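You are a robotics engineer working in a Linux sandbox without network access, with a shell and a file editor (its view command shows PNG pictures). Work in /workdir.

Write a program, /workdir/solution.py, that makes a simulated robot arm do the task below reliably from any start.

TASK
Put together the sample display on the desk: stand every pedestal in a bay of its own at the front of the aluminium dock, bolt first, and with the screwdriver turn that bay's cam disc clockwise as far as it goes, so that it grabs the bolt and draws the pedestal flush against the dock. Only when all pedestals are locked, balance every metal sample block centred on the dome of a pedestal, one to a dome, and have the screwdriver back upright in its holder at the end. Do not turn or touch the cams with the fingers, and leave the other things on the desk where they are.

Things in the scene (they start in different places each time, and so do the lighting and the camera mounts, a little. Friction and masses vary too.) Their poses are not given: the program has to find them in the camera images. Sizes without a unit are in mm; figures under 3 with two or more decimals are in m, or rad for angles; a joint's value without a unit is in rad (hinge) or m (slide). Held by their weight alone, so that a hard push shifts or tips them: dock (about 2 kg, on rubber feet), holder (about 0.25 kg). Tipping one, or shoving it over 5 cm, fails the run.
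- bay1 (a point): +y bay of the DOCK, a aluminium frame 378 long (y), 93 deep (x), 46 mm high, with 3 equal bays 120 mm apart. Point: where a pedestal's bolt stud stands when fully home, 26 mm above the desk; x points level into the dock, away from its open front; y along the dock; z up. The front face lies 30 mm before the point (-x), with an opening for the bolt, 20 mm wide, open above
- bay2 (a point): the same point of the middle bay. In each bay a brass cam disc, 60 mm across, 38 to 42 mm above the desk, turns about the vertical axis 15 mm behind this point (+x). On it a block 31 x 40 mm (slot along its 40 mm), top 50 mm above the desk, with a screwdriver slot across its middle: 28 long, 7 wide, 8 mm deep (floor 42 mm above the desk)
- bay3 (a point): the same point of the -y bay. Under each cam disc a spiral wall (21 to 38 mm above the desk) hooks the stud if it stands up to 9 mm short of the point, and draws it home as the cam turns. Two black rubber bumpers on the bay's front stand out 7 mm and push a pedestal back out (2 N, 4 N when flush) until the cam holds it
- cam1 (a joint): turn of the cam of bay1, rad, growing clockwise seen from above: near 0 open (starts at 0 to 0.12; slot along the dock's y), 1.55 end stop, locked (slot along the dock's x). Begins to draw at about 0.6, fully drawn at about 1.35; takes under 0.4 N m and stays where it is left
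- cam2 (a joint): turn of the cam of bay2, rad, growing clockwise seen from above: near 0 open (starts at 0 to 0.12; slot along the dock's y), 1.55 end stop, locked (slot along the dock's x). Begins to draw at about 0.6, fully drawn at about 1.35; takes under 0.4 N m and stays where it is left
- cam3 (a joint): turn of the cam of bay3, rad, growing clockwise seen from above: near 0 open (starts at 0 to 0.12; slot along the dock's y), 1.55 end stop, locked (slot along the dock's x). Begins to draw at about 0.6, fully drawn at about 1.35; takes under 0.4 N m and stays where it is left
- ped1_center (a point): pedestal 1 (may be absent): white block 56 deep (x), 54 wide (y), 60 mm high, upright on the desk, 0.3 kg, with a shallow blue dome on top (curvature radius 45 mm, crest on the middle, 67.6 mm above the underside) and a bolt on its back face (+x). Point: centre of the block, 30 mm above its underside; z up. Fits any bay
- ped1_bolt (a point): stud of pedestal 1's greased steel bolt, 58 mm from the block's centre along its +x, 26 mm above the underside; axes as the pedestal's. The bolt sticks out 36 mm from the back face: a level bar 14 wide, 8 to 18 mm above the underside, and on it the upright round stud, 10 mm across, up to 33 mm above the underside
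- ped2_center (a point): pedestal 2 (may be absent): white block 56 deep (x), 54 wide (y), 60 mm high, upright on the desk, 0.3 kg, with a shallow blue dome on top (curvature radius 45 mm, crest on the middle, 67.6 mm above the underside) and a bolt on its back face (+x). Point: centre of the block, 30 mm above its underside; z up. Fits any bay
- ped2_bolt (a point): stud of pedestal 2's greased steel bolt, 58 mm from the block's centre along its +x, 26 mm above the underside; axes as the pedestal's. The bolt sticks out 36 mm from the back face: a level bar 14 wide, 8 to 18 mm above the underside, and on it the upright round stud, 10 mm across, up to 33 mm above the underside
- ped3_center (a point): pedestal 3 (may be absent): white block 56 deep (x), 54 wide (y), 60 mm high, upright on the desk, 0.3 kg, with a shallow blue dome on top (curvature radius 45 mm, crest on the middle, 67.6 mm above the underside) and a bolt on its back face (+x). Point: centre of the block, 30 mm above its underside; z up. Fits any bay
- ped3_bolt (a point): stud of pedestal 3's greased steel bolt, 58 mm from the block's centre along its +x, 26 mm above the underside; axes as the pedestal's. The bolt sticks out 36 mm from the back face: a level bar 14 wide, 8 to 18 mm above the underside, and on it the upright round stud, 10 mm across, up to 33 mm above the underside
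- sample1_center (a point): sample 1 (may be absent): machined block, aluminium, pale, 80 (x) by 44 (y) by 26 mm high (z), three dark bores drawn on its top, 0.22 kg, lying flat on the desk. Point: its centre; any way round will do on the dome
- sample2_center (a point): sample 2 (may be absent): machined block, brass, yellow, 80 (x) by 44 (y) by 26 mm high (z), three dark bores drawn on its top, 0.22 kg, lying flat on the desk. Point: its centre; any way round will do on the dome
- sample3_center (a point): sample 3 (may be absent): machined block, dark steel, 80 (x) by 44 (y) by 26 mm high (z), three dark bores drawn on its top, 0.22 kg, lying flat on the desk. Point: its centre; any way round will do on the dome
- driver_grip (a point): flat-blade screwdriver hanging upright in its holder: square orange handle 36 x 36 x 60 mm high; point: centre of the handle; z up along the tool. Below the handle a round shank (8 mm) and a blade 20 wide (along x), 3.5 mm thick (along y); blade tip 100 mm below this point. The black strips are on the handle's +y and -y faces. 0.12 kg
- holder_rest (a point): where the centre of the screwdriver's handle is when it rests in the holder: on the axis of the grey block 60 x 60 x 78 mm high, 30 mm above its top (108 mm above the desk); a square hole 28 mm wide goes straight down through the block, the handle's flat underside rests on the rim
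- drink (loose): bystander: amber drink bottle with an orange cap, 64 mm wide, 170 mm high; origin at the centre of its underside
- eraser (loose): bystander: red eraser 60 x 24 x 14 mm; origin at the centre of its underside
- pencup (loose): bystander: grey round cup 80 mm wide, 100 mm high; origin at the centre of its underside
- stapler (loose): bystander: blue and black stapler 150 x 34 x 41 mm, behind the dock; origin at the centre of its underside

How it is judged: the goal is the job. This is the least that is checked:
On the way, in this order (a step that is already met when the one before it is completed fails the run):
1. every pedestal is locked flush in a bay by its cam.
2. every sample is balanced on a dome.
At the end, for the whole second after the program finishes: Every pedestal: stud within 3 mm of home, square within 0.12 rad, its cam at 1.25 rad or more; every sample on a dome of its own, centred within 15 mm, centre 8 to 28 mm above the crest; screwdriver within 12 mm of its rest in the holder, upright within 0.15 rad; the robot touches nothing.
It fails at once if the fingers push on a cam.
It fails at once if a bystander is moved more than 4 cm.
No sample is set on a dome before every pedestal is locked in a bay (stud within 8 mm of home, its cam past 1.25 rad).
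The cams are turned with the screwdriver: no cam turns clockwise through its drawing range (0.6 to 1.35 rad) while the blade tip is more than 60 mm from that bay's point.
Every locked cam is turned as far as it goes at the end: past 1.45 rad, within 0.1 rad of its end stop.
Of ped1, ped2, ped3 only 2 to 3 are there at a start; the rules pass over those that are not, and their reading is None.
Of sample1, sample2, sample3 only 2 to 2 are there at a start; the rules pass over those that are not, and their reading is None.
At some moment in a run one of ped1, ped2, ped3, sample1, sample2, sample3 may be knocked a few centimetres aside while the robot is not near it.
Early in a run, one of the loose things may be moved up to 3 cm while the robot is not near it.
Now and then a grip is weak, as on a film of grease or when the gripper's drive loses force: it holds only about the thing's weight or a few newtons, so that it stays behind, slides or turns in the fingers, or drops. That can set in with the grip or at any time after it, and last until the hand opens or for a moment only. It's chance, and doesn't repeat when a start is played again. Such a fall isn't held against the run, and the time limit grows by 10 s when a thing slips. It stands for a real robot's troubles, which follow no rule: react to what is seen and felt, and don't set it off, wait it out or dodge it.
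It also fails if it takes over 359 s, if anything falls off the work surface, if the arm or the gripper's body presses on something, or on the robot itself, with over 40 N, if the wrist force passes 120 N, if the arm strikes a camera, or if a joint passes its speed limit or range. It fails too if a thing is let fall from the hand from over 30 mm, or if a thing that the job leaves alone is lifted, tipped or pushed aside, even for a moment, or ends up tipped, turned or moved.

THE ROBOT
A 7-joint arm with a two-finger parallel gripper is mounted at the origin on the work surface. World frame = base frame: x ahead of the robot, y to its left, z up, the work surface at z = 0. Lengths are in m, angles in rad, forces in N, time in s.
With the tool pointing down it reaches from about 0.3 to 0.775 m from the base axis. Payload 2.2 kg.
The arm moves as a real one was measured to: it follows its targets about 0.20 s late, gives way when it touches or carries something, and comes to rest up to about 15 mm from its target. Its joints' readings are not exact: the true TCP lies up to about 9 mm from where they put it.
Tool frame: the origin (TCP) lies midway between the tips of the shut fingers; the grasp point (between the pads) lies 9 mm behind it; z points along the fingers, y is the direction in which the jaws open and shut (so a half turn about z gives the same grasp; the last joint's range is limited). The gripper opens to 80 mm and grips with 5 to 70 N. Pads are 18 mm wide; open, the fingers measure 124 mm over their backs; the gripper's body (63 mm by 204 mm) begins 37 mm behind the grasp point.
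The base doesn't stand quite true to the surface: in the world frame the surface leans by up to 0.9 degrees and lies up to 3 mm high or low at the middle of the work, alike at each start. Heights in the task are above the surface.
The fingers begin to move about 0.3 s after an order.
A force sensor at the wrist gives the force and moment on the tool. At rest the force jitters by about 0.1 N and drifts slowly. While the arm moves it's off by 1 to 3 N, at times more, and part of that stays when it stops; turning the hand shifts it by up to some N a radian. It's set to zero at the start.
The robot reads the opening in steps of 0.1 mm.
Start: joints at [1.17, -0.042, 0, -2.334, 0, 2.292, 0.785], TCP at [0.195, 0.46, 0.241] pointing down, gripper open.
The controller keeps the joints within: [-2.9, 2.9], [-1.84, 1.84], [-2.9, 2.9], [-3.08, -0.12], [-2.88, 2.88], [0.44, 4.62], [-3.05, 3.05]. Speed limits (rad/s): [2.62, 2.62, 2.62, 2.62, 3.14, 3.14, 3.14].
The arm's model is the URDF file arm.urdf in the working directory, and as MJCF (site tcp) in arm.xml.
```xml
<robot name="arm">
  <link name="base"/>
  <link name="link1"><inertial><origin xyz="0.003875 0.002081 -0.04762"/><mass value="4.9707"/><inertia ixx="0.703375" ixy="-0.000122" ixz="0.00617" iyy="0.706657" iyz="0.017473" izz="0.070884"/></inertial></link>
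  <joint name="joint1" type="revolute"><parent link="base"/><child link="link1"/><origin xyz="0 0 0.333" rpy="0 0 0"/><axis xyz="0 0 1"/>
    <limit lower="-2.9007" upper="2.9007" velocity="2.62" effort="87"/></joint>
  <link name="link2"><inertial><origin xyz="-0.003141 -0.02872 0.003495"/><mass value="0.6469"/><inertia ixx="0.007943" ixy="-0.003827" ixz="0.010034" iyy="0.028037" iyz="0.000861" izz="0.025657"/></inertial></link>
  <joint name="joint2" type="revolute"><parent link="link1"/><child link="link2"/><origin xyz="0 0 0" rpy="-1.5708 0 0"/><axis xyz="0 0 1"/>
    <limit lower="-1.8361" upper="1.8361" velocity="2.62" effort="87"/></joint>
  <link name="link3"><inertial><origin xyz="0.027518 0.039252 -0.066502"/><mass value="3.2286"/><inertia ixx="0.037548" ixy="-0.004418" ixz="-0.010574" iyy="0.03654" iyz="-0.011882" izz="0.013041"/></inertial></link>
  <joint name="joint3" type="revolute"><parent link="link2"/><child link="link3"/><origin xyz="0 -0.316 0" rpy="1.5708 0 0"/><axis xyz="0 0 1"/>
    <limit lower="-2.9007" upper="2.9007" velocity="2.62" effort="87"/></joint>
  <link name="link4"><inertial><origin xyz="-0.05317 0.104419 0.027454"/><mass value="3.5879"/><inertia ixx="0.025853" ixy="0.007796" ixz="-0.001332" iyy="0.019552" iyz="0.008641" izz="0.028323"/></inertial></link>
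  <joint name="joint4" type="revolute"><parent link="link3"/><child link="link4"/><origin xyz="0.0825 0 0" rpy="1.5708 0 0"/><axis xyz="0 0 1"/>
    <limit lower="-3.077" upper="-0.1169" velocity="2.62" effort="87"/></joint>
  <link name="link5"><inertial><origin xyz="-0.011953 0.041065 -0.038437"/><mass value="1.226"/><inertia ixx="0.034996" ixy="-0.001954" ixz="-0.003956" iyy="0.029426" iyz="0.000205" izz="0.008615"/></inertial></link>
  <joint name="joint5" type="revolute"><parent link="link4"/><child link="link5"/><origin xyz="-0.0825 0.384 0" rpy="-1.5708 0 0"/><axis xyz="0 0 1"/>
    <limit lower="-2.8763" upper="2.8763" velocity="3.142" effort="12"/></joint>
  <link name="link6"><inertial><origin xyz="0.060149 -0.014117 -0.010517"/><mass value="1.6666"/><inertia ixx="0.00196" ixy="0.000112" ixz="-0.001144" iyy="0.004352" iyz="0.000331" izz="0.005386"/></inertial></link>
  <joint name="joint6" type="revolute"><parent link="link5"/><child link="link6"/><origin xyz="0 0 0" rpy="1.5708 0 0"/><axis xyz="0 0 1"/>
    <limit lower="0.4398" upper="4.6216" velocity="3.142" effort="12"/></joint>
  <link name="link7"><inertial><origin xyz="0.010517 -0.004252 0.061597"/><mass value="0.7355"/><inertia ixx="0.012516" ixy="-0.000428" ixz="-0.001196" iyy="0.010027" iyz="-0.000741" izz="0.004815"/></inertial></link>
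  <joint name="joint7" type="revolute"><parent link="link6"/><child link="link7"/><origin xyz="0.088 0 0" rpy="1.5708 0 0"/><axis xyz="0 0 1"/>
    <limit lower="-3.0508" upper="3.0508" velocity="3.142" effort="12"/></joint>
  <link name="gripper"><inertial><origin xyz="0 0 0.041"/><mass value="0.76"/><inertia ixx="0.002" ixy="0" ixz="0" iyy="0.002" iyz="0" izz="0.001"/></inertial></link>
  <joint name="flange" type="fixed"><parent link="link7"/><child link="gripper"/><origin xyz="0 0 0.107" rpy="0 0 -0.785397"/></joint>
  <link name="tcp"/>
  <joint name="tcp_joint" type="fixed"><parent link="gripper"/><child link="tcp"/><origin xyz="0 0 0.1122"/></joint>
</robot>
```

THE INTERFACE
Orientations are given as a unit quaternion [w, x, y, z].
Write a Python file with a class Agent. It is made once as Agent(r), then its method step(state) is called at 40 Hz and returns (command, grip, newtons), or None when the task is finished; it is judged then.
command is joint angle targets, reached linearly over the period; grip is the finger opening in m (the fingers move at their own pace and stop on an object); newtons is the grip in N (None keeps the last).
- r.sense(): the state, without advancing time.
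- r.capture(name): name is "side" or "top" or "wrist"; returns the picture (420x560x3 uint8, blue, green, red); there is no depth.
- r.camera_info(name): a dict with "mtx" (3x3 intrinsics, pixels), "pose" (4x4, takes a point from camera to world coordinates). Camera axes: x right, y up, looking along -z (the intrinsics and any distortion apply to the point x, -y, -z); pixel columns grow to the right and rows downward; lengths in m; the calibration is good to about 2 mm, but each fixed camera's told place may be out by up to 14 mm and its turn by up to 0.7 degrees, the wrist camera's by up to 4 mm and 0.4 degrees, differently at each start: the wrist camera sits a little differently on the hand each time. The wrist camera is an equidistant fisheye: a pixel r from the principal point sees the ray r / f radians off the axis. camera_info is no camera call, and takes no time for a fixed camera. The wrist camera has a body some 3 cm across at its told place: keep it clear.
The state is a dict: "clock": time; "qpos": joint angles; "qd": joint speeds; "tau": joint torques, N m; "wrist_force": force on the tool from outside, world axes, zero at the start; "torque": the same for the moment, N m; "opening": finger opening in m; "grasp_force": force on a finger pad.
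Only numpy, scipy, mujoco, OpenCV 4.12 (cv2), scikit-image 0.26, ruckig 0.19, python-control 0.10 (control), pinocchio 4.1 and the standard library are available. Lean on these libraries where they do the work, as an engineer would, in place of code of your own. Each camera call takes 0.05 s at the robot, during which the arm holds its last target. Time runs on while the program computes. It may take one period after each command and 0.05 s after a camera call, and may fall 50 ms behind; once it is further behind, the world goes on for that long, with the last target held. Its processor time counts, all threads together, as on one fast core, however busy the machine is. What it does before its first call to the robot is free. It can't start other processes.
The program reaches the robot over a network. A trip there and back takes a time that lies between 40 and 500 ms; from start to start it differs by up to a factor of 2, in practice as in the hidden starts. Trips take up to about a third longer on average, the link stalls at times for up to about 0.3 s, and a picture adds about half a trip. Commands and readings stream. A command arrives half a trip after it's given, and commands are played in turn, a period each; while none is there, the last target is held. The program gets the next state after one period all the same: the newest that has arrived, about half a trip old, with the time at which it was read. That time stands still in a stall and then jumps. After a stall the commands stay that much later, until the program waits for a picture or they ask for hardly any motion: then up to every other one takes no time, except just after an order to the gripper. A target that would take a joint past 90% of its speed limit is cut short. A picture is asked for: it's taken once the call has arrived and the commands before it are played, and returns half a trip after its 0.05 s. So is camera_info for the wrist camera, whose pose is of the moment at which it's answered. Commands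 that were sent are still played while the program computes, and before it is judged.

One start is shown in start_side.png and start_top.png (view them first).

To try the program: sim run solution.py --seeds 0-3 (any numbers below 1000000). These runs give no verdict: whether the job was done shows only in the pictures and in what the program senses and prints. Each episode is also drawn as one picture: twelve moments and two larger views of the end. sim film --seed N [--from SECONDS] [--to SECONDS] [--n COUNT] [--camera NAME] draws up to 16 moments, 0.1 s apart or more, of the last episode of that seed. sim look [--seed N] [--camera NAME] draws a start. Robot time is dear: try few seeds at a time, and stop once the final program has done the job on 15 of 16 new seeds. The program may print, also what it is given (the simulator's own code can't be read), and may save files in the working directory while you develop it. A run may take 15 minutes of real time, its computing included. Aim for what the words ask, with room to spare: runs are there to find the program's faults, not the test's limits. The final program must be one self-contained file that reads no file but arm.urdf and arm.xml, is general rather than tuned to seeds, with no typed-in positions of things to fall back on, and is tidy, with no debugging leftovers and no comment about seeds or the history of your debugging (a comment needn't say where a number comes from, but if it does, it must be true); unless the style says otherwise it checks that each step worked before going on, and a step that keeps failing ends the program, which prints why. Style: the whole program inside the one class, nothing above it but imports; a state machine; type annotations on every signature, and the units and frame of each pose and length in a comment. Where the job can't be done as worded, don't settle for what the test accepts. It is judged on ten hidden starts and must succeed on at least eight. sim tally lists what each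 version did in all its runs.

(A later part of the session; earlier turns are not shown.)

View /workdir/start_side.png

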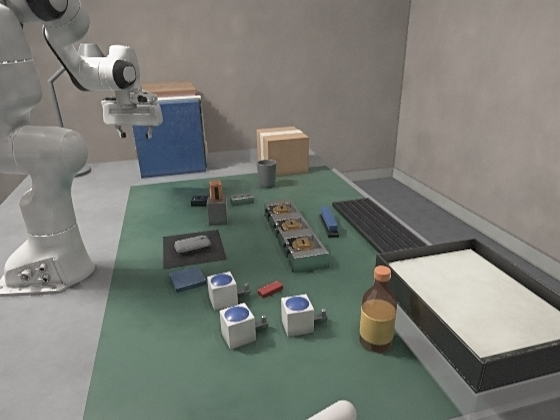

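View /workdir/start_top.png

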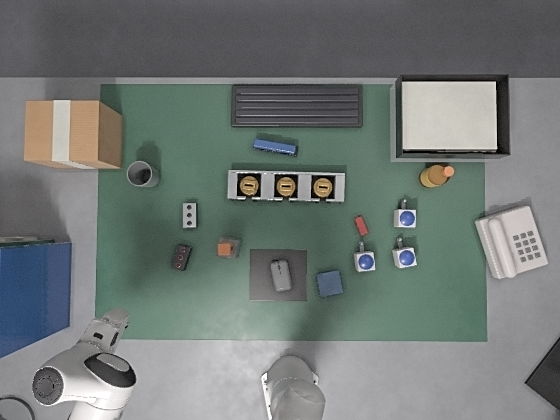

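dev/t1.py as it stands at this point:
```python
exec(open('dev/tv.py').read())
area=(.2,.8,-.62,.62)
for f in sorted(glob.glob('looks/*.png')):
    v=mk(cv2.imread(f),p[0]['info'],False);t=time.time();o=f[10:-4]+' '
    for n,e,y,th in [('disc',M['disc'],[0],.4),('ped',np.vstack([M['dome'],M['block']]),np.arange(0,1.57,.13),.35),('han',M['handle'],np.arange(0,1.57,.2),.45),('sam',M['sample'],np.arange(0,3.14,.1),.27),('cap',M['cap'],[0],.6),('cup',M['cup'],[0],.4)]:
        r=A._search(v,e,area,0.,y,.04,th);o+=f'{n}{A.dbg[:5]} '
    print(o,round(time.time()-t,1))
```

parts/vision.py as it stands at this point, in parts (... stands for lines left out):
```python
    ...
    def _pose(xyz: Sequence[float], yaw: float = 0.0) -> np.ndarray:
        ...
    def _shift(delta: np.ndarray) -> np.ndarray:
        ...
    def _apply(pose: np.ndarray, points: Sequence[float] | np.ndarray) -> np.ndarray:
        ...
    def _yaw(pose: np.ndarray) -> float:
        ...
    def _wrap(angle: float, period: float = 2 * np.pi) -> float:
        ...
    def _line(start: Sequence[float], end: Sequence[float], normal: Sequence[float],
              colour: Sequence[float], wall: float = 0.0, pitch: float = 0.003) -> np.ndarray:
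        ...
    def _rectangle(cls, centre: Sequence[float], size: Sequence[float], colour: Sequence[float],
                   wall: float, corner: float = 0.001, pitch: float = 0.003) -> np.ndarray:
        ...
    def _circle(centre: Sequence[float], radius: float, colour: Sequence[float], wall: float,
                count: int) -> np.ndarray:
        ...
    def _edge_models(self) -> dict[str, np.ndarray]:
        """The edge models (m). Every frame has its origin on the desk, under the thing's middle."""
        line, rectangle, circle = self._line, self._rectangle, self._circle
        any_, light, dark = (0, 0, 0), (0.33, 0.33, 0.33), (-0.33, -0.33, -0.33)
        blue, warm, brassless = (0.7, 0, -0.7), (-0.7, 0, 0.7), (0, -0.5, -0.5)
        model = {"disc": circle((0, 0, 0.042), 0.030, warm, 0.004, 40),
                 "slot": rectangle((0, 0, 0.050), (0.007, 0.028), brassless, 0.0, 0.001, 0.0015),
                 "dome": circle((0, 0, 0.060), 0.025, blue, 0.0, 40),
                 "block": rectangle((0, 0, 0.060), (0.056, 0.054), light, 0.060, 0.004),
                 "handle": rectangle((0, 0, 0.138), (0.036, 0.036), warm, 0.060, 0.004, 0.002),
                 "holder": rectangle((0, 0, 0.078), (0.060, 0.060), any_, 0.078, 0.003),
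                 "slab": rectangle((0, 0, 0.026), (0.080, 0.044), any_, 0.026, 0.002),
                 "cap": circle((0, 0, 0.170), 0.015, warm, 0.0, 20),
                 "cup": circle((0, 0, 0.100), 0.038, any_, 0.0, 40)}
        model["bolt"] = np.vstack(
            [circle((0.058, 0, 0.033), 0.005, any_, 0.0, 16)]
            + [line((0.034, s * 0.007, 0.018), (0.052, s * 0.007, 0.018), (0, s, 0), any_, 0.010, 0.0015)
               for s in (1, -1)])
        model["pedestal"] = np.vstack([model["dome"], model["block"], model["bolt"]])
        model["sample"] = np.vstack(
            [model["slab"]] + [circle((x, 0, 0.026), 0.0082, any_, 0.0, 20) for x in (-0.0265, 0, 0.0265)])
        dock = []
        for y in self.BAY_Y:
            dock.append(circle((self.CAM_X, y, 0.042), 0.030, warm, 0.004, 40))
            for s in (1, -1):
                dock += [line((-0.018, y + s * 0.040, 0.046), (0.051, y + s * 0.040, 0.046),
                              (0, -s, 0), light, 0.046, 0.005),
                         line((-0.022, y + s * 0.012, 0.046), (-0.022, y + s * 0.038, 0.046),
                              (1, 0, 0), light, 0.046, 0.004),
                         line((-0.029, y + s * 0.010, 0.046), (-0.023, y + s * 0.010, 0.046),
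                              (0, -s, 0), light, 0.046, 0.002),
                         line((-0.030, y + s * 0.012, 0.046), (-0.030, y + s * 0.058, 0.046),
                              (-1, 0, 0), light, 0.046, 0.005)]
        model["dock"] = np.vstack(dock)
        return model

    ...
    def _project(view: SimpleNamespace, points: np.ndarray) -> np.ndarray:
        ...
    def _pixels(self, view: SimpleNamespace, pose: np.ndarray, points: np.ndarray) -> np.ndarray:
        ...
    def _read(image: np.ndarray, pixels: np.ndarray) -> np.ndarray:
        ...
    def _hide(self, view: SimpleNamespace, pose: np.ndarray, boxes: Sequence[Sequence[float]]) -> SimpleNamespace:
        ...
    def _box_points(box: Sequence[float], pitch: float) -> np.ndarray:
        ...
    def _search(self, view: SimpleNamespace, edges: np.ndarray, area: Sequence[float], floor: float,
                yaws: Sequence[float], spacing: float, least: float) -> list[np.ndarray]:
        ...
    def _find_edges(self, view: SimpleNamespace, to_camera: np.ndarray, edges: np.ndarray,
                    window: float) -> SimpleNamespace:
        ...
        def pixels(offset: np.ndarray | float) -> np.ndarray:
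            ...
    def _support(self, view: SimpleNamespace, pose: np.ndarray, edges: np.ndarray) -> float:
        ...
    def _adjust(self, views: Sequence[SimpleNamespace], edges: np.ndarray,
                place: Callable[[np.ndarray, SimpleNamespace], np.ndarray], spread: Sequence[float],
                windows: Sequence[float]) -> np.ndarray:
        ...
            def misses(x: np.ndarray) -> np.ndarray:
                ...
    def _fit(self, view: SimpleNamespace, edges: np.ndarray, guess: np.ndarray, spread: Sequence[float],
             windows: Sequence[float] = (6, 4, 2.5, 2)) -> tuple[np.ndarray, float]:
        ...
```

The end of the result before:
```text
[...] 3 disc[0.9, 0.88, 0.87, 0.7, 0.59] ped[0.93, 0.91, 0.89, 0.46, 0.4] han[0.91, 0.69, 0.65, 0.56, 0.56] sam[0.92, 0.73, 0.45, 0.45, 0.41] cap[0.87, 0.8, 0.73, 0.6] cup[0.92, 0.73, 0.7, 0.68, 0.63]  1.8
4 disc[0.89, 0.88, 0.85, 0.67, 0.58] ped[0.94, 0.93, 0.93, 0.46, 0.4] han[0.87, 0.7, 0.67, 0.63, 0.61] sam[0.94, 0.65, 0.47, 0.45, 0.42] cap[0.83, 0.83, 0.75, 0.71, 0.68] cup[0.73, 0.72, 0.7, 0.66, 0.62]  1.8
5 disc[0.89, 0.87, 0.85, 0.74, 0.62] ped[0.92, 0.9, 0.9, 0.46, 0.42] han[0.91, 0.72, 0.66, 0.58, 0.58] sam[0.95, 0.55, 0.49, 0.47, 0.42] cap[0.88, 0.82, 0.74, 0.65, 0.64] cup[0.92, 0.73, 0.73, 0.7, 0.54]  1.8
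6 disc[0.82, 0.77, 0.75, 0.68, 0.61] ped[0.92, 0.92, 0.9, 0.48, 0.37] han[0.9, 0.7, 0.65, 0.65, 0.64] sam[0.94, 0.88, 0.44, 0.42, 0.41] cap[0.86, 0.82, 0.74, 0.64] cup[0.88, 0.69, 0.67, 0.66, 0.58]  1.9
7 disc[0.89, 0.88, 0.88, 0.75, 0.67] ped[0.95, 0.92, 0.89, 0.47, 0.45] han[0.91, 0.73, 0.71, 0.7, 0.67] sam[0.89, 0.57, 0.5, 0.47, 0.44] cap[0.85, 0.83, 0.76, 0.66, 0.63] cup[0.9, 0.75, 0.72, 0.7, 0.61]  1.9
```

```bash
cd /workdir; cat > dev/t1.py <<'E'
exec(open('dev/tv.py').read())
area=(.2,.8,-.62,.62)
xs=(-.0265,0,.0265)
def bores(r,c): return np.vstack([A._circle((x,0,.026),r,c,0,20) for x in xs])
ms=[('dark',np.vstack([M['slab'],bores(.0082,(-.33,)*3)])),('warm',np.vstack([M['slab'],bores(.0095,(-1.4,0,1.4))])),('warm2',np.vstack([M['slab'],bores(.0105,(0,-2,2))]))]
for f in sorted(glob.glob('looks/*.png'))[:28]:
    v=mk(cv2.imread(f),p[0]['info'],False);t=time.time();o=f[10:-4]+' '
    for n,e in ms:
        r=A._search(v,e,area,0.,np.arange(0,3.14,.13),.04,.3);o+=f'{n}{A.dbg[:3]} '
    print(o,r[0][:2,3],r[1][:2,3],round(time.time()-t,1))
E
python dev/t1.py
cat > dev/t2.py <<'E'
exec(open('dev/tv.py').read())
m=mujoco.MjModel.from_xml_path('arm.xml'); d=mujoco.MjData(m)
def fk(q):
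    d.qpos[:]=q; mujoco.mj_kinematics(m,d);T=np.eye(4);T[:3,:3]=d.site_xmat[0].reshape(3,3)*[1,-1,-1];T[:3,3]=d.site_xpos[0]; return T
W=[]
for x in p[2:]:
    v=mk(x['im'],x['info'],True);v.hand=fk(x['q']);W.append(v)
mount=np.linalg.inv(W[0].hand)@W[0].pose
v=W[5];r=A._search(v,M['disc'],(.5,.7,-.2,.2),0,[0],.05,.5);print(A.dbg,[a[:2,3] for a in r])
c=sorted([a[:3,3] for a in r[:3]],key=lambda a:-a[1]);yaw=np.arctan2(*(c[0]-c[2])[1::-1])-np.pi/2
D=A._pose(np.mean(c,0),yaw)@A._pose((-.015,0,0))
ims=[]
def show(T): return np.r_[T[:3,3]*1e3,cv2.Rodrigues(T[:3,:3])[0].ravel()*57.3]
for k in (5,6,7,8,9):
    T,s=A._fit(W[k],M['dock'],D,[.01]*3+[.02]*3,(12,8,4,2.5,2));print(k,show(T),s);ims.append(draw(W[k],[(T,M['dock'])],1.5))
for ks in ((5,7,8),(7,8),(5,6,7,8,9)):
  t=time.time()
  x=A._adjust([W[k] for k in ks],M['dock'],lambda x,v:np.linalg.inv(v.hand@A._shift(np.r_[x[6:9],0,0,0])@mount@A._shift(np.r_[0,0,0,x[9:]]))@D@A._shift(x),[.01]*3+[.02]*3+[.003]*3+[.005]*3,(12,8,4,2.5,2))
  print(ks,x[6:9]*1e3,x[9:]*57.3,time.time()-t)
  m2=A._shift(np.r_[x[6:9],0,0,0])@mount@A._shift(np.r_[0,0,0,x[9:]])
  for k in (5,6,7,8,9):
    W[k].pose=W[k].hand@m2
    T,s=A._fit(W[k],M['dock'],D@A._shift(x),[.01]*3+[.02]*3,(8,4,2.5,2));print('  ',k,show(T),s)
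cv2.imwrite('m1.png',np.vstack([np.hstack(ims[:2]),np.hstack(ims[2:4])]))
for v in W: v.pose=v.hand@m2
ims=[]
for ks,n,e,ar,ys in [((0,1,2,3),'sample',M['sample'],(.33,.45,.26,.38),np.arange(0,3.14,.08)),((0,2,3,4),'handle',M['handle'],(.33,.45,.13,.25),np.arange(0,1.57,.1)),((10,11),'pedestal',np.vstack([M['dome'],M['block']]),(.33,.45,-.42,-.3),np.arange(-.78,.78,.1))]:
    for k in ks:
        t=time.time();r=A._search(W[k],e,ar,0,ys,.03,.3)
        if not r: print(n,k,'none');continue
        T,s=A._fit(W[k],M[n],r[0],[.01,.01,.01,.01,.01,.1]);print(n,k,A.dbg,show(T),s,time.time()-t)
        it=[(T,M[n])]
        if n=='handle':
            T,s=A._fit(W[k],M['holder'],T,[.004,.004,.01,.01,.01,.2]);print('  holder',show(T),s);it.append((T,M['holder']))
        ims.append(draw(W[k],it,1.1))
cv2.imwrite('m2.png',np.vstack([np.hstack(ims[:3]),np.hstack(ims[4:7]),np.hstack(ims[-3:])]))
E
python dev/t2.py
```

View /workdir/m1.png

View /workdir/m2.png

```text
0 dark[0.97, 0.67, 0.52] warm[0.69, 0.51, 0.48] warm2[0.7, 0.5, 0.49]  [0.41  0.326] [ 0.5   -0.234] 4.1
1 dark[0.89, 0.57, 0.52] warm[0.73, 0.48, 0.47] warm2[0.74, 0.47, 0.47]  [0.396 0.34 ] [ 0.654 -0.09 ] 4.2
100 dark[0.93, 0.5, 0.5] warm[0.69, 0.54, 0.45] warm2[0.71, 0.53, 0.47]  [0.506 0.442] [0.54  0.324] 4.2
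101 dark[0.93, 0.57, 0.53] warm[0.6, 0.5, 0.49] warm2[0.61, 0.51, 0.48]  [0.434 0.314] [0.668 0.022] 4.0
102 dark[0.87, 0.58, 0.56] warm[0.59, 0.49, 0.49] warm2[0.61, 0.51, 0.49]  [0.414 0.352] [ 0.6  -0.05] 3.9
103 dark[0.92, 0.5, 0.49] warm[0.73, 0.47, 0.47] warm2[0.74, 0.49, 0.45]  [0.42  0.322] [ 0.644 -0.082] 4.0
104 dark[0.93, 0.55, 0.54] warm[0.58, 0.53, 0.47] warm2[0.59, 0.52, 0.5]  [0.544 0.338] [0.428 0.36 ] 4.0
105 dark[0.94, 0.54, 0.52] warm[0.71, 0.54, 0.52] warm2[0.72, 0.62, 0.51]  [0.436 0.334] [0.554 0.3  ] 4.0
106 dark[0.93, 0.7, 0.56] warm[0.7, 0.5, 0.5] warm2[0.7, 0.53, 0.5]  [0.42  0.294] [0.53 0.29] 3.9
107 dark[0.89, 0.54, 0.51] warm[0.68, 0.5, 0.47] warm2[0.69, 0.5, 0.47]  [0.558 0.332] [ 0.648 -0.058] 4.0
108 dark[0.96, 0.94, 0.53] warm[0.56, 0.5, 0.49] warm2[0.64, 0.49, 0.49]  [0.552 0.304] [0.624 0.108] 4.1
109 dark[0.96, 0.88, 0.51] warm[0.57, 0.49, 0.49] warm2[0.61, 0.47, 0.47]  [0.574 0.342] [0.442 0.364] 4.1
110 dark[0.94, 0.55, 0.53] warm[0.63, 0.56, 0.5] warm2[0.63, 0.63, 0.5]  [0.536 0.298] [0.522 0.428] 4.1
111 dark[0.93, 0.89, 0.56] warm[0.58, 0.54, 0.49] warm2[0.62, 0.53, 0.49]  [0.39  0.344] [0.544 0.344] 4.1
112 dark[0.93, 0.5, 0.49] warm[0.66, 0.47, 0.47] warm2[0.68, 0.47, 0.46]  [0.544 0.434] [ 0.622 -0.108] 3.8
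113 dark[0.95, 0.93, 0.51] warm[0.56, 0.49, 0.49] warm2[0.63, 0.46, 0.46]  [0.428 0.32 ] [0.552 0.294] 4.1
114 dark[0.96, 0.94, 0.52] warm[0.56, 0.52, 0.51] warm2[0.61, 0.51, 0.5]  [0.56  0.304] [ 0.672 -0.046] 4.1
115 dark[0.92, 0.5, 0.5] warm[0.7, 0.52, 0.49] warm2[0.71, 0.53, 0.48]  [0.436 0.32 ] [0.538 0.42 ] 4.2
116 dark[0.97, 0.94, 0.51] warm[0.56, 0.54, 0.5] warm2[0.59, 0.55, 0.48]  [0.43  0.342] [0.524 0.424] 4.2
117 dark[0.95, 0.51, 0.5] warm[0.69, 0.58, 0.52] warm2[0.7, 0.63, 0.52]  [0.544 0.29 ] [0.516 0.412] 4.2
118 dark[0.96, 0.57, 0.54] warm[0.71, 0.5, 0.48] warm2[0.71, 0.49, 0.49]  [0.43  0.326] [0.542 0.382] 4.0
119 dark[0.9, 0.51, 0.5] warm[0.72, 0.48, 0.46] warm2[0.73, 0.46, 0.46]  [0.522 0.43 ] [ 0.512 -0.262] 4.2
120 dark[0.94, 0.54, 0.54] warm[0.6, 0.56, 0.48] warm2[0.61, 0.6, 0.48]  [0.51  0.446] [0.536 0.328] 4.1
121 dark[0.92, 0.52, 0.5] warm[0.64, 0.48, 0.47] warm2[0.64, 0.49, 0.46]  [0.506 0.428] [ 0.62  -0.078] 4.1
122 dark[0.91, 0.57, 0.5] warm[0.68, 0.54, 0.51] warm2[0.7, 0.6, 0.49]  [0.41 0.32] [0.568 0.296] 4.2
123 dark[0.97, 0.93, 0.52] warm[0.61, 0.52, 0.51] warm2[0.65, 0.51, 0.49]  [0.538 0.446] [0.668 0.078] 4.2
124 dark[0.77, 0.55, 0.52] warm[0.62, 0.5, 0.49] warm2[0.64, 0.49, 0.49]  [0.542 0.286] [0.512 0.406] 4.1
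125 dark[0.95, 0.69, 0.52] warm[0.66, 0.51, 0.47] warm2[0.66, 0.51, 0.47]  [0.522 0.434] [0.434 0.31 ] 4.1
[0.93, 0.93, 0.89] [array([0.6437, 0.0938]), array([ 0.625 , -0.0275]), array([ 0.605, -0.15 ])]
5 [609.7389 -24.9053   8.3784   0.1007  -0.6982  -8.882 ] 0.7745901639344263
6 [609.3569 -24.6273   8.2647  -0.0899  -0.6418  -8.8776] 0.7727272727272727
7 [612.3729 -25.7774   8.0591  -0.3856  -0.1835  -8.9801] 0.6944444444444444
8 [610.2807 -21.2016   9.5923   0.1196  -0.3767  -8.794 ] 0.7973856209150327
9 [610.0816 -25.0709   7.5624   0.4731  -0.0839  -8.8646] 0.823076923076923
(5, 7, 8) [ 2.4431  1.7343 -0.8402] [-0.0584 -0.1815  0.1419] 0.1593000888824463
   5 [612.0512 -23.7807   7.5658  -0.0523  -0.8467  -8.6956] 0.78
   6 [611.687  -23.3155   7.4032  -0.2145  -0.7589  -8.6812] 0.7768595041322314
   7 [611.6457 -23.5032   7.3012  -0.4698  -0.4485  -8.7741] 0.6944444444444444
   8 [611.5422 -23.2319   8.681    0.071   -0.4723  -8.612 ] 0.7973856209150327
   9 [612.1073 -23.6542   6.4306   0.3253  -0.2692  -8.659 ] 0.816793893129771
(7, 8) [ 1.8791  1.9311 -0.6951] [ 0.0831 -0.253  -0.1429] 0.10509514808654785
   5 [612.112  -24.4537   7.7738  -0.1682  -0.9049  -8.9304] 0.7663934426229508
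   6 [611.5647 -23.737    7.6112  -0.3841  -0.873   -8.9149] 0.78099173553719
   7 [611.6469 -23.5671   7.3716  -0.3353  -0.5066  -9.024 ] 0.7083333333333334
   8 [611.2808 -23.4824   8.4279   0.0047  -0.3092  -8.8295] 0.7908496732026143
   9 [612.349  -24.1153   6.3297   0.2097  -0.2645  -8.8981] 0.823076923076923
(5, 6, 7, 8, 9) [3.0808 1.9863 0.4917] [-0.1433 -0.2599  0.62  ] 0.24596643447875977
   5 [612.3335 -22.9802   8.8391   0.0617  -0.8052  -8.2255] 0.788235294117647
   6 [612.159  -22.6675   8.7369  -0.1331  -0.728   -8.208 ] 0.7768595041322314
   7 [611.8698 -23.0239   8.7128  -0.5277  -0.3996  -8.3052] 0.6875
   8 [611.7661 -22.9502  10.1172   0.2493  -0.5862  -8.1279] 0.7973856209150327
   9 [611.6211 -22.8132   7.9813   0.5013  -0.2428  -8.1908] 0.823076923076923
sample 0 [0.8] [399.8113 322.3805  -2.739   -0.1644  -0.009    8.089 ] 0.9009009009009009 0.19054555892944336
sample 1 [0.44] [396.6067 322.1862  -0.3078  -0.3078   0.2688   8.1116] 1.0 0.19551730155944824
sample 2 [0.79, 0.33] [402.3672 326.4075  -3.3621  -0.546    0.1186   8.0563] 0.9044117647058824 0.19664239883422852
sample 3 [0.78, 0.36] [402.373  326.1302  -0.7012  -0.8953   0.0705   8.1148] 0.8382352941176471 0.19690966606140137
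handle 0 [0.89, 0.32] [416.7482 198.3575   3.1993   0.1372   0.1484   2.5272] 0.9423076923076923 0.06611323356628418
  holder [419.0984 200.2015   8.4502   0.0467   0.1509  -0.613 ] 0.5555555555555556
handle 2 [0.98] [417.6088 200.5467   4.086    0.0619  -0.0687   4.8662] 1.0 0.061815500259399414
  holder [418.3402 199.8555   8.4722   0.122   -0.0628   0.8243] 0.75
handle 3 [0.98] [417.5414 200.7116   4.4657   0.1255  -0.1075   4.712 ] 1.0 0.06420660018920898
  holder [417.8013 200.6119  15.0337   0.123   -0.1262   0.6023] 0.7222222222222222
handle 4 [0.87, 0.35] [417.5938 199.5546   4.1894   0.1192   0.0567   4.5299] 1.0 0.06525397300720215
  holder [419.2604 199.6852   4.2884   0.1389   0.0744  -0.2993] 0.6666666666666666
pedestal 10 [0.87] [ 399.2231 -363.7552    5.503    -0.4375   -0.261    12.732 ] 0.9612403100775194 0.13114619255065918
pedestal 11 [0.77] [ 399.429  -362.8106    6.4305    0.0334   -0.2765   12.6517] 0.968 0.12738561630249023
```

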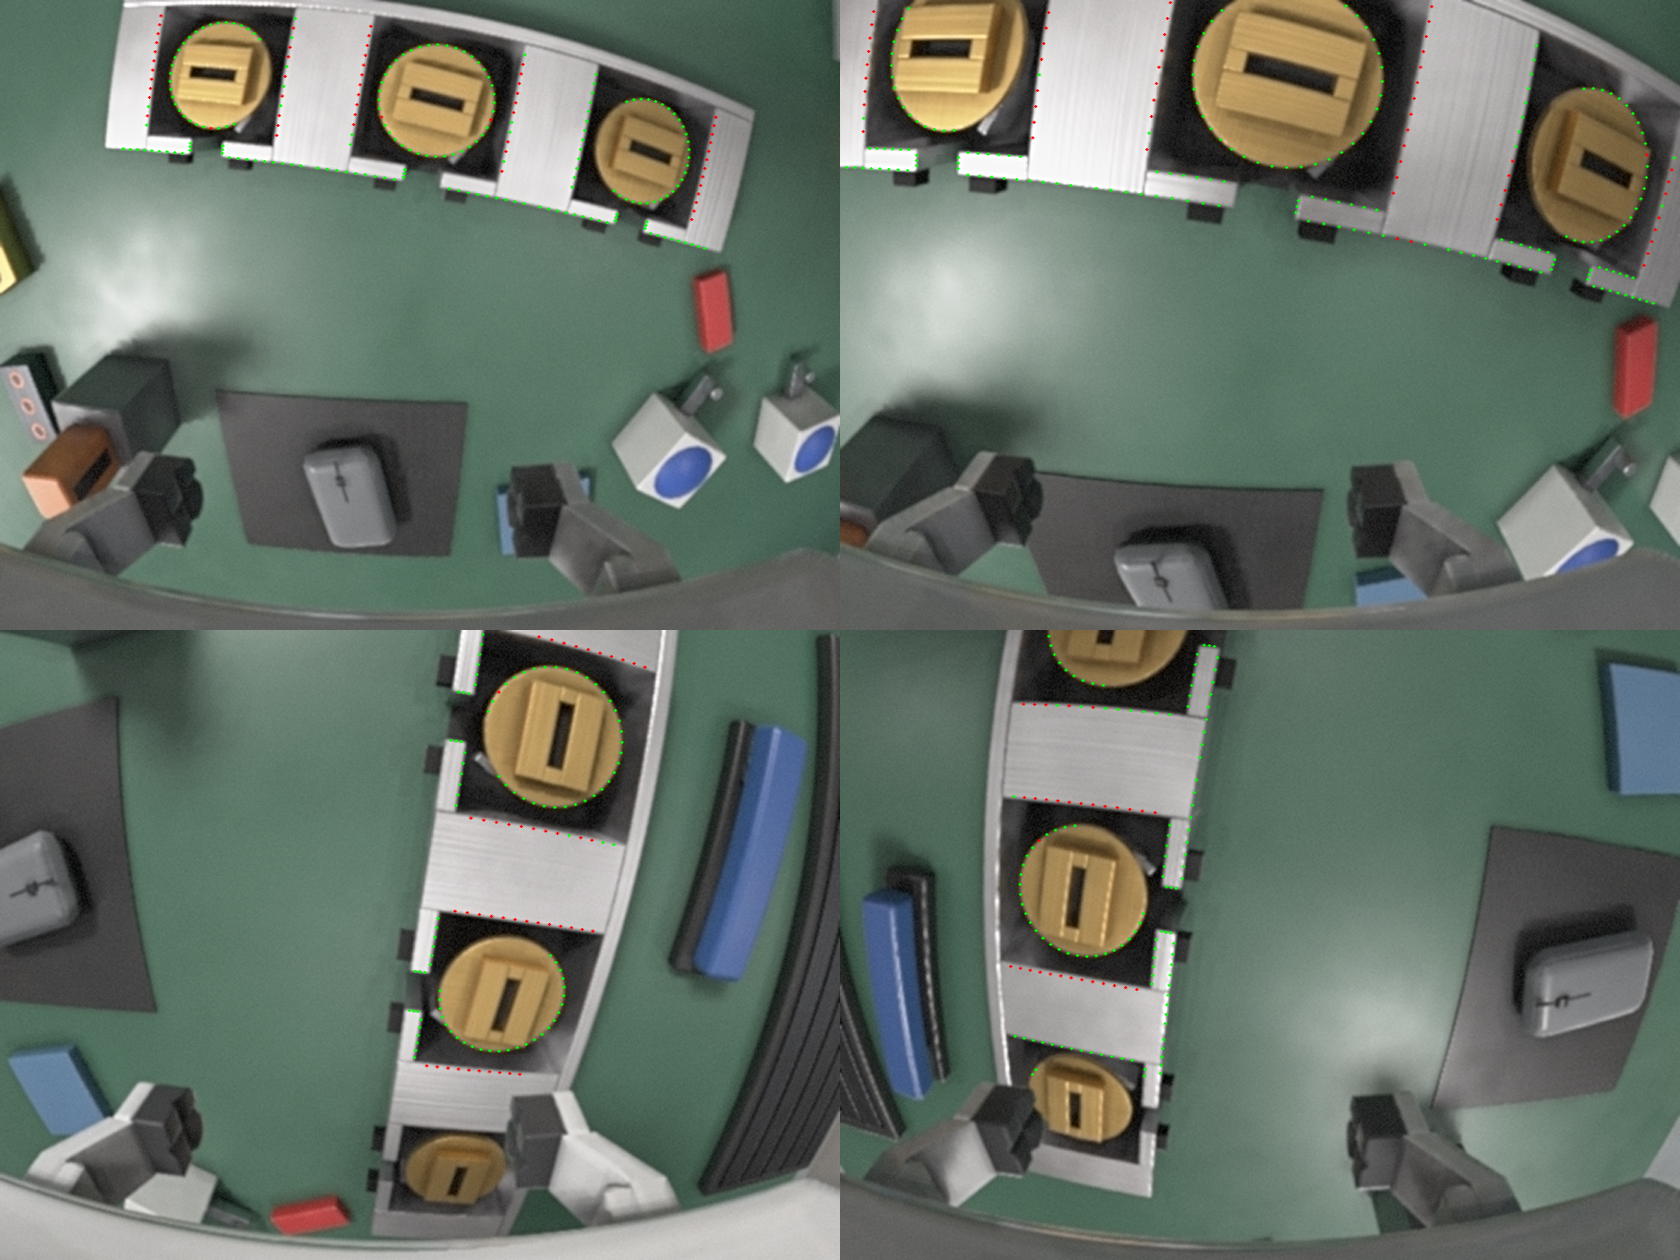

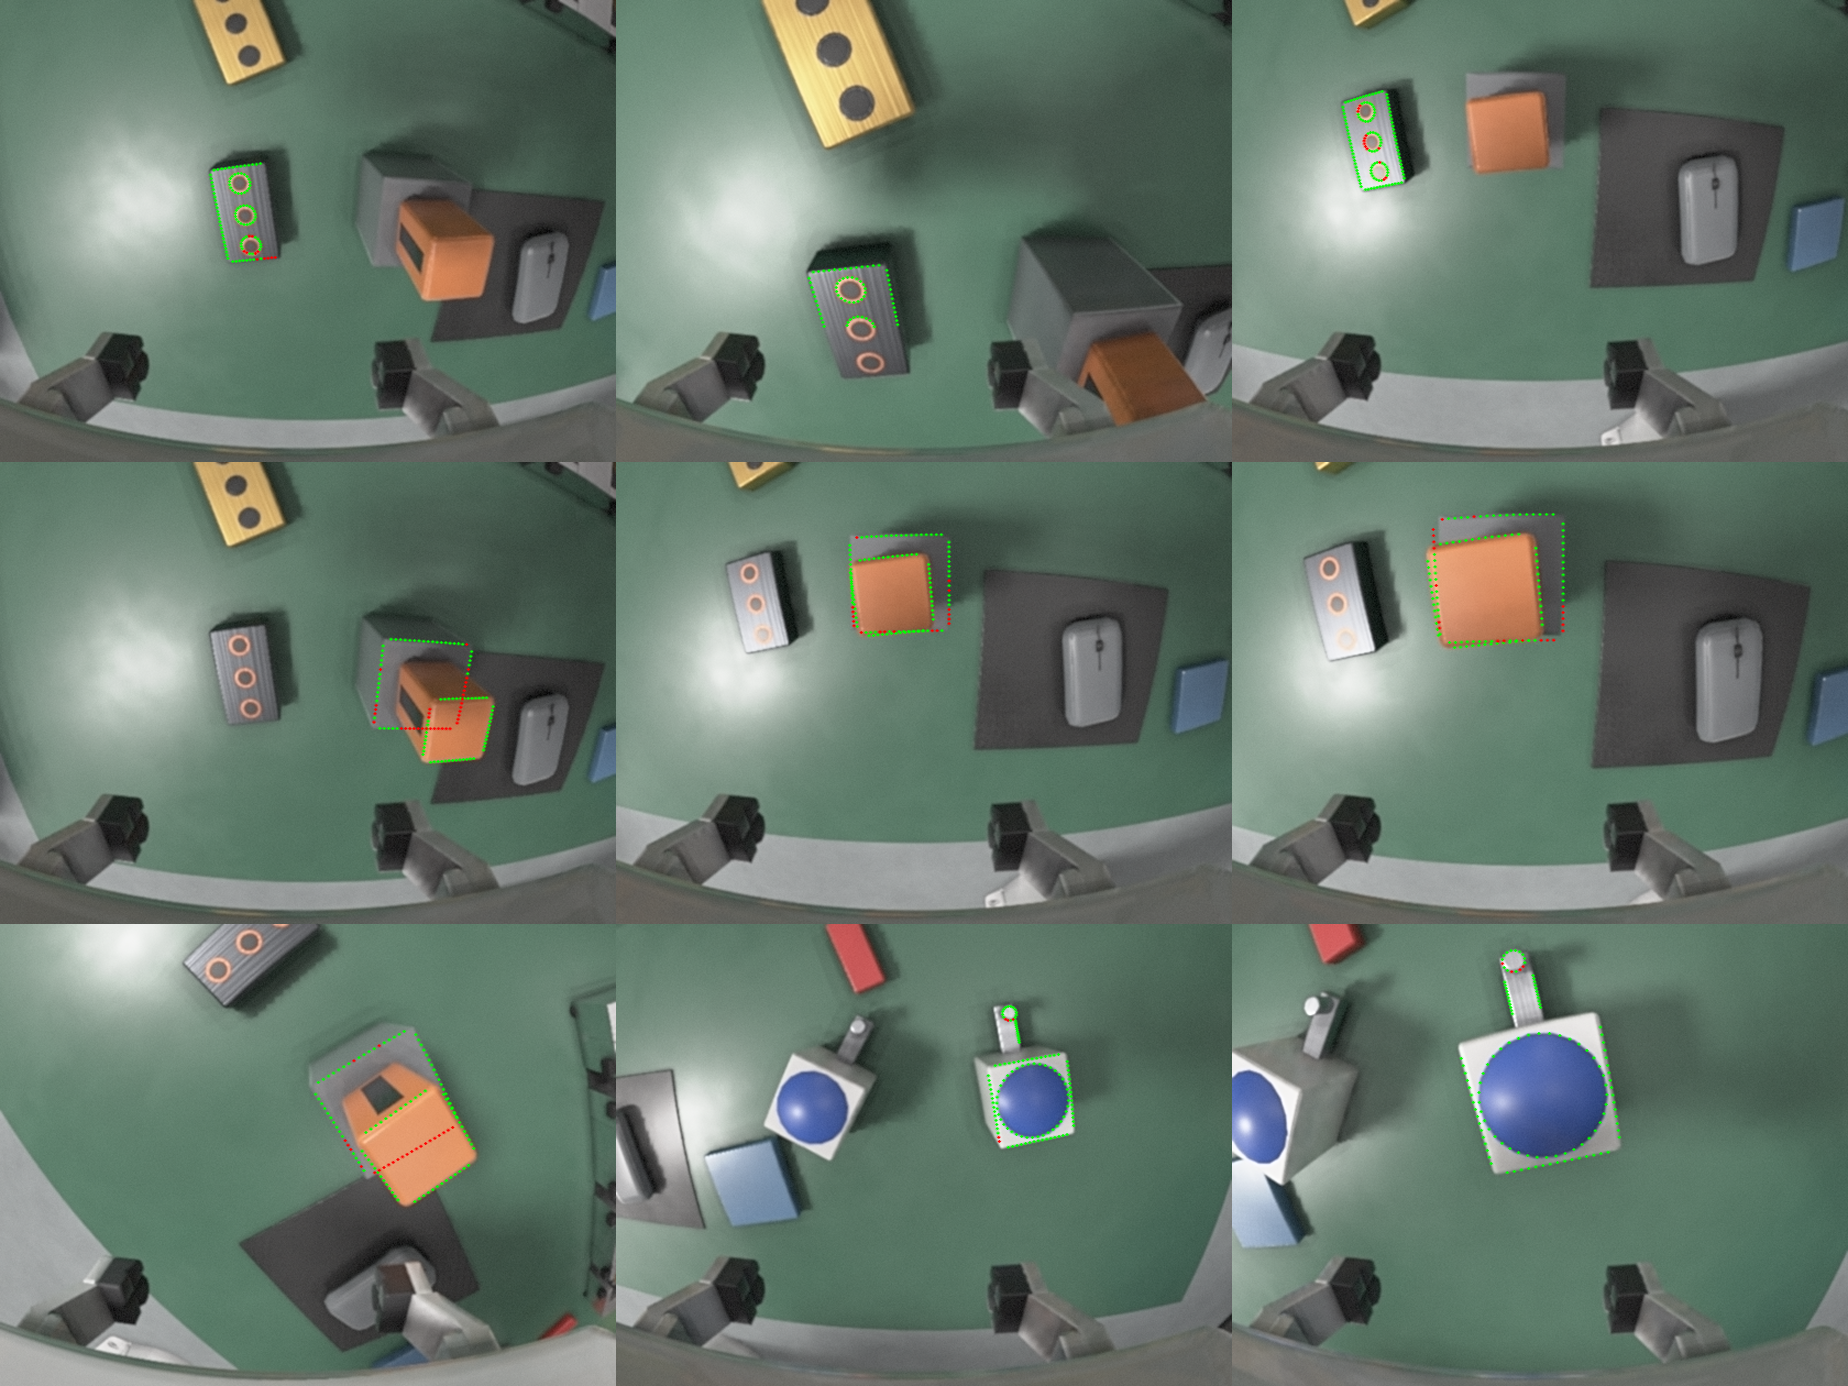

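```bash
cd /workdir; sed -i 's/s \* 0.040, 0.046/s * 0.039, 0.046/g' parts/vision.py; cat > dev/t1.py <<'E'
exec(open('dev/tv.py').read())
area=(.2,.8,-.62,.62)
xs=(-.027,0,.027)
def bores(r,c): return np.vstack([A._circle((x,0,.026),r,c,0,20) for x in xs])
sl=A._rectangle((0,0,.026),(.08,.044),(0,-2,2),0,.002)
ms=[('a',np.vstack([sl,bores(.0105,(0,-2,2))])),('b',np.vstack([sl,M['slab'],bores(.0105,(0,-2,2))])),('c',np.vstack([sl,M['sample']]))]
for f in sorted(glob.glob('looks/*.png'))[:30]:
    v=mk(cv2.imread(f),p[0]['info'],False);t=time.time();o=f[10:-4]+' '
    for n,e in ms:
        r=A._search(v,e,area,0.,np.arange(0,3.14,.16),.04,.3);o+=f'{n}{A.dbg[:4]} {r[2][:2,3]}'
    print(o,round(time.time()-t,1))
E
python dev/t1.py &
cat >> dev/t2.py <<'E'
print('geom')
def offs(v,T,e): 
    h=A._find_edges(v,np.linalg.inv(v.pose)@T,e,3.);return np.round(np.median(h.offsets[h.found]),2) if h.found.any() else None
for k in (5,6,7,8,9):
    T,s=A._fit(W[k],M['dock'],D@A._shift(x),[.01]*3+[.02]*3,(8,4,2.5,2));e=M['dock']
    print(k,s,[offs(W[k],T,e[m]) for m in (e[:,2]==.042,(e[:,2]==.046)&(e[:,6]==1),(e[:,2]==.046)&(e[:,6]==-1),(e[:,2]==.046)&(e[:,6]==0)&(e[:,0]>-.02),(e[:,2]==.046)&(e[:,6]==0)&(e[:,0]<-.02))])
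for k in (0,2,3):
    T,s=A._fit(W[k],M['slab'],A._pose((.401,.325,0),.14),[.01,.01,.01,.005,.005,.1],(8,4,2,2));print(show(T),s)
    for x0 in (-.0265,0,.0265):
        U,s=A._fit(W[k],A._circle((x0,0,.026),.0087,(-1,0,1),0,30),T,[.005,.005,1e-5,1e-5,1e-5,1e-5],(3,2));print('   ',(np.linalg.inv(T)@U)[:2,3]*1e3,s,offs(W[k],U,A._circle((x0,0,.026),.0087,(-1,0,1),0,30)))
for k in (10,11):
    T,s=A._fit(W[k],M['pedestal'],A._pose((.399,-.363,.005),.22),[.01,.01,.01,.005,.005,.1],(8,4,2,2));print(show(T),[offs(W[k],T,M[n]) for n in('dome','block','bolt')])
E
python dev/t2.py > o.txt; wait; cat o.txt | grep -v holder
```

```text
0 a[0.71, 0.69, 0.56, 0.56] [0.422 0.218]b[0.68, 0.58, 0.57, 0.5] [ 0.504 -0.232]c[0.91, 0.62, 0.44, 0.43] [ 0.506 -0.232] 2.9
1 a[0.72, 0.67, 0.61, 0.59] [0.502 0.414]b[0.73, 0.59, 0.52, 0.5] [ 0.506 -0.234]c[0.86, 0.69, 0.44, 0.4] [ 0.688 -0.492] 2.8
100 a[0.72, 0.66, 0.57, 0.56] [0.532 0.33 ]b[0.71, 0.61, 0.5, 0.46] [ 0.516 -0.222]c[0.93, 0.64, 0.41, 0.4] [ 0.7   -0.484] 2.9
101 a[0.77, 0.69, 0.59, 0.58] [0.42  0.188]b[0.66, 0.59, 0.55, 0.53] [ 0.524 -0.26 ]c[0.89, 0.6, 0.45, 0.42] [0.418 0.178] 2.9
102 a[0.72, 0.63, 0.57, 0.54] [0.39  0.188]b[0.66, 0.59, 0.5, 0.49] [0.396 0.184]c[0.85, 0.61, 0.43, 0.38] [0.394 0.186] 2.8
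103 a[0.79, 0.67, 0.59, 0.58] [0.414 0.188]b[0.76, 0.58, 0.52, 0.49] [ 0.53  -0.232]c[0.87, 0.68, 0.42, 0.4] [ 0.72  -0.496] 2.8
104 a[0.77, 0.67, 0.59, 0.57] [0.422 0.208]b[0.67, 0.59, 0.57, 0.53] [0.422 0.202]c[0.92, 0.59, 0.5, 0.41] [0.422 0.202] 2.8
105 a[0.74, 0.71, 0.56, 0.56] [0.418 0.206]b[0.72, 0.67, 0.56, 0.51] [ 0.508 -0.252]c[0.86, 0.64, 0.44, 0.43] [ 0.5   -0.256] 2.9
106 a[0.68, 0.63, 0.55, 0.52] [ 0.692 -0.5  ]b[0.69, 0.64, 0.52, 0.48] [ 0.512 -0.246]c[0.86, 0.64, 0.42, 0.41] [0.396 0.202] 2.9
107 a[0.74, 0.68, 0.57, 0.56] [ 0.686 -0.488]b[0.72, 0.61, 0.53, 0.5] [ 0.524 -0.222]c[0.89, 0.65, 0.42, 0.42] [ 0.53 -0.22] 2.8
108 a[0.72, 0.58, 0.56, 0.55] [0.528 0.422]b[0.68, 0.59, 0.58, 0.51] [ 0.482 -0.25 ]c[0.9, 0.86, 0.45, 0.43] [ 0.484 -0.248] 2.8
109 a[0.67, 0.59, 0.57, 0.55] [ 0.672 -0.486]b[0.66, 0.56, 0.51, 0.5] [ 0.516 -0.222]c[0.88, 0.87, 0.42, 0.42] [ 0.678 -0.492] 2.9
110 a[0.76, 0.68, 0.59, 0.54] [0.396 0.176]b[0.68, 0.64, 0.55, 0.54] [ 0.496 -0.258]c[0.8, 0.65, 0.47, 0.43] [0.394 0.17 ] 2.8
111 a[0.69, 0.58, 0.58, 0.56] [ 0.668 -0.494]b[0.7, 0.58, 0.54, 0.5] [ 0.506 -0.23 ]c[0.89, 0.82, 0.43, 0.43] [ 0.508 -0.228] 2.8
112 a[0.74, 0.7, 0.57, 0.57] [0.448 0.192]b[0.7, 0.6, 0.57, 0.52] [ 0.518 -0.238]c[0.89, 0.67, 0.45, 0.44] [ 0.514 -0.24 ] 2.9
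113 a[0.69, 0.58, 0.57, 0.56] [0.428 0.32 ]b[0.69, 0.61, 0.54, 0.49] [ 0.504 -0.256]c[0.9, 0.87, 0.43, 0.42] [ 0.506 -0.254] 2.9
114 a[0.7, 0.58, 0.56, 0.56] [0.418 0.174]b[0.67, 0.6, 0.57, 0.49] [ 0.518 -0.248]c[0.92, 0.87, 0.44, 0.41] [ 0.516 -0.248] 2.8
115 a[0.74, 0.7, 0.58, 0.55] [0.4   0.188]b[0.69, 0.64, 0.54, 0.51] [ 0.532 -0.246]c[0.88, 0.63, 0.44, 0.43] [ 0.722 -0.514] 2.6
116 a[0.68, 0.58, 0.57, 0.55] [ 0.7   -0.514]b[0.66, 0.58, 0.54, 0.49] [ 0.526 -0.24 ]c[0.95, 0.9, 0.41, 0.41] [ 0.698 -0.514] 2.7
117 a[0.77, 0.69, 0.6, 0.56] [0.368 0.176]b[0.76, 0.7, 0.58, 0.53] [ 0.5   -0.246]c[0.9, 0.66, 0.47, 0.45] [ 0.49  -0.248] 2.8
118 a[0.7, 0.7, 0.57, 0.57] [0.542 0.39 ]b[0.7, 0.62, 0.57, 0.5] [ 0.534 -0.262]c[0.93, 0.64, 0.44, 0.42] [ 0.538 -0.26 ] 2.9
119 a[0.75, 0.72, 0.58, 0.56] [ 0.676 -0.54 ]b[0.74, 0.61, 0.58, 0.49] [ 0.512 -0.26 ]c[0.89, 0.72, 0.46, 0.43] [ 0.518 -0.258] 2.9
120 a[0.76, 0.68, 0.58, 0.57] [ 0.68  -0.484]b[0.69, 0.66, 0.52, 0.5] [ 0.512 -0.23 ]c[0.89, 0.62, 0.45, 0.43] [0.39  0.182] 2.9
121 a[0.75, 0.69, 0.56, 0.56] [0.41  0.196]b[0.68, 0.59, 0.51, 0.49] [ 0.49  -0.232]c[0.88, 0.67, 0.44, 0.41] [ 0.486 -0.234] 2.9
122 a[0.74, 0.67, 0.55, 0.54] [0.42  0.176]b[0.72, 0.66, 0.51, 0.49] [ 0.524 -0.246]c[0.83, 0.66, 0.43, 0.42] [0.422 0.168] 2.8
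123 a[0.69, 0.59, 0.57, 0.57] [0.536 0.452]b[0.71, 0.61, 0.56, 0.49] [ 0.514 -0.23 ]c[0.91, 0.9, 0.45, 0.4] [ 0.506 -0.232] 2.9
124 a[0.76, 0.67, 0.6, 0.56] [0.404 0.202]b[0.7, 0.57, 0.55, 0.52] [0.41  0.198]c[0.79, 0.65, 0.51, 0.43] [0.41  0.196] 2.8
125 a[0.68, 0.64, 0.56, 0.53] [ 0.704 -0.52 ]b[0.65, 0.6, 0.53, 0.48] [ 0.534 -0.248]c[0.85, 0.64, 0.43, 0.41] [0.428 0.204] 2.9
126 a[0.74, 0.68, 0.58, 0.56] [0.446 0.218]b[0.7, 0.69, 0.52, 0.51] [ 0.526 -0.238]c[0.88, 0.64, 0.46, 0.44] [0.444 0.21 ] 2.8
127 a[0.68, 0.58, 0.54, 0.54] [0.528 0.33 ]b[0.66, 0.58, 0.53, 0.52] [ 0.498 -0.226]c[0.88, 0.83, 0.47, 0.43] [0.424 0.218] 2.9
[0.93, 0.93, 0.89] [array([0.6437, 0.0938]), array([ 0.625 , -0.0275]), array([ 0.605, -0.15 ])]
5 [609.6283 -24.8726   8.1972   0.1613  -0.5428  -8.8913] 0.9836065573770492
6 [609.1359 -24.6246   8.0624  -0.0135  -0.3679  -8.8817] 0.9917355371900827
7 [612.4911 -25.6544   7.8379  -0.1162  -0.2725  -8.9024] 1.0
8 [610.8429 -21.2529   8.3684  -0.1342  -0.7321  -8.8912] 0.9934640522875817
9 [610.0654 -25.8782   7.7386  -0.3215  -0.1522  -8.7913] 0.9696969696969697
(5, 7, 8) [ 2.49    1.9958 -1.0819] [-0.0316 -0.2416  0.4603] 0.16352295875549316
   5 [612.0965 -23.1595   7.1189   0.0928  -0.6546  -8.3792] 0.9836065573770492
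   6 [611.5895 -22.7991   6.9337  -0.0657  -0.4292  -8.3641] 0.987603305785124
   7 [611.6939 -23.0511   6.8279  -0.1943  -0.2958  -8.4237] 0.9797297297297297
   8 [612.1815 -23.0588   7.2913  -0.1199  -0.7678  -8.3636] 0.9934640522875817
   9 [611.5381 -23.8428   6.5032  -0.3938  -0.2559  -8.2711] 0.9696969696969697
(7, 8) [ 2.1708  1.7074 -0.6557] [ 0.0063 -0.1995 -0.1161] 0.09752821922302246
   5 [611.9043 -24.3589   7.5757  -0.0636  -0.7033  -8.9327] 0.9877049180327869
   6 [611.3549 -23.7397   7.3936  -0.2474  -0.4913  -8.9116] 0.9834710743801653
   7 [611.7319 -23.4611   7.2533  -0.127   -0.5182  -8.9642] 0.9864864864864865
   8 [611.7715 -23.5235   7.4907  -0.189   -0.633   -8.9244] 0.9934640522875817
   9 [612.4321 -24.9672   6.6259  -0.5553  -0.3335  -8.821 ] 0.9696969696969697
(5, 6, 7, 8, 9) [2.9964 2.0473 0.7063] [-0.1342 -0.2613  0.6151] 0.23700165748596191
   5 [612.0762 -22.9095   8.8936   0.1221  -0.5762  -8.2271] 0.9877049180327869
   6 [611.8042 -22.6088   8.7017  -0.0336  -0.3423  -8.215 ] 0.9793388429752066
   7 [611.7755 -22.8887   8.7455  -0.2544  -0.2972  -8.2633] 0.9864864864864865
   8 [612.265  -22.9659   9.2106  -0.0244  -0.8197  -8.2213] 0.9803921568627451
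   9 [611.5163 -23.5884   8.3671  -0.3304  -0.2348  -8.1189] 0.9696969696969697
sample 0 [0.81] [399.7708 322.4471  -2.5568  -0.1624  -0.0066   8.0931] 0.9009009009009009 0.20659923553466797
sample 1 [0.44] [396.5506 322.2445  -0.1208  -0.3073   0.2683   8.1249] 1.0 0.20573019981384277
sample 2 [0.8, 0.33] [402.3018 326.5087  -3.2824  -0.5463   0.1158   8.0499] 0.9044117647058824 0.19283819198608398
sample 3 [0.79, 0.36] [402.3332 326.1991  -0.567   -0.9126   0.0697   8.0782] 0.8382352941176471 0.1943190097808838
handle 0 [0.89, 0.32] [416.7308 198.3926   3.3724   0.1326   0.1239   2.5903] 0.9423076923076923 0.06466078758239746
handle 2 [0.98] [417.5149 200.5997   4.1682   0.0597  -0.0624   4.8218] 1.0 0.0652627944946289
handle 3 [0.98] [417.4785 200.773    4.6638   0.1248  -0.1097   4.7183] 1.0 0.06368064880371094
handle 4 [0.87, 0.36] [417.5398 199.4745   4.3647   0.1026   0.045    4.5372] 1.0 0.0729057788848877
pedestal 10 [0.87] [ 399.1783 -363.6975    5.7355   -0.4354   -0.2579   12.7254] 0.9457364341085271 0.14315056800842285
pedestal 11 [0.76] [ 399.3645 -362.7587    6.6626    0.0314   -0.2544   12.6484] 0.968 0.140045166015625
geom
5 0.9877049180327869 [np.float64(0.42), None, np.float64(0.01), np.float64(0.12), np.float64(0.28)]
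6 0.9793388429752066 [np.float64(0.45), np.float64(0.04), np.float64(0.02), np.float64(-0.13), np.float64(0.09)]
7 0.9864864864864865 [np.float64(0.3), np.float64(0.06), None, np.float64(0.0), np.float64(0.24)]
8 0.9803921568627451 [np.float64(0.26), np.float64(0.18), np.float64(0.38), np.float64(0.01), np.float64(0.17)]
9 0.9696969696969697 [np.float64(0.51), np.float64(0.06), np.float64(-0.22), np.float64(-0.23), np.float64(0.14)]
[400.0653 322.171   -2.0058  -0.0047  -0.006    7.7117] 0.9019607843137255
    [-1.2596  0.3208] 1.0 0.47
    [-0.7013  0.5966] 1.0 0.38
    [-0.0122  0.7575] 1.0 0.22
[402.2682 326.8709  -3.7677  -0.139    0.0172   8.0588] 1.0
    [-0.8791  0.6131] 1.0 0.3
    [0.1    0.5743] 1.0 0.3
    [0.7756 0.7047] 1.0 0.4
[402.2554 327.      -1.4512  -0.2344   0.0079   7.9403] 1.0
    [-0.7464  0.4852] 1.0 0.14
    [0.1657 0.6394] 1.0 0.18
    [0.8591 0.7635] 1.0 0.37
[ 398.9889 -363.4218    5.755    -0.1385   -0.0843   12.5257] [np.float64(-0.46), np.float64(0.15), np.float64(0.1)]
[ 399.2452 -362.784     6.6919    0.0209   -0.1014   12.6383] [np.float64(-0.16), np.float64(0.13), np.float64(0.24)]
```

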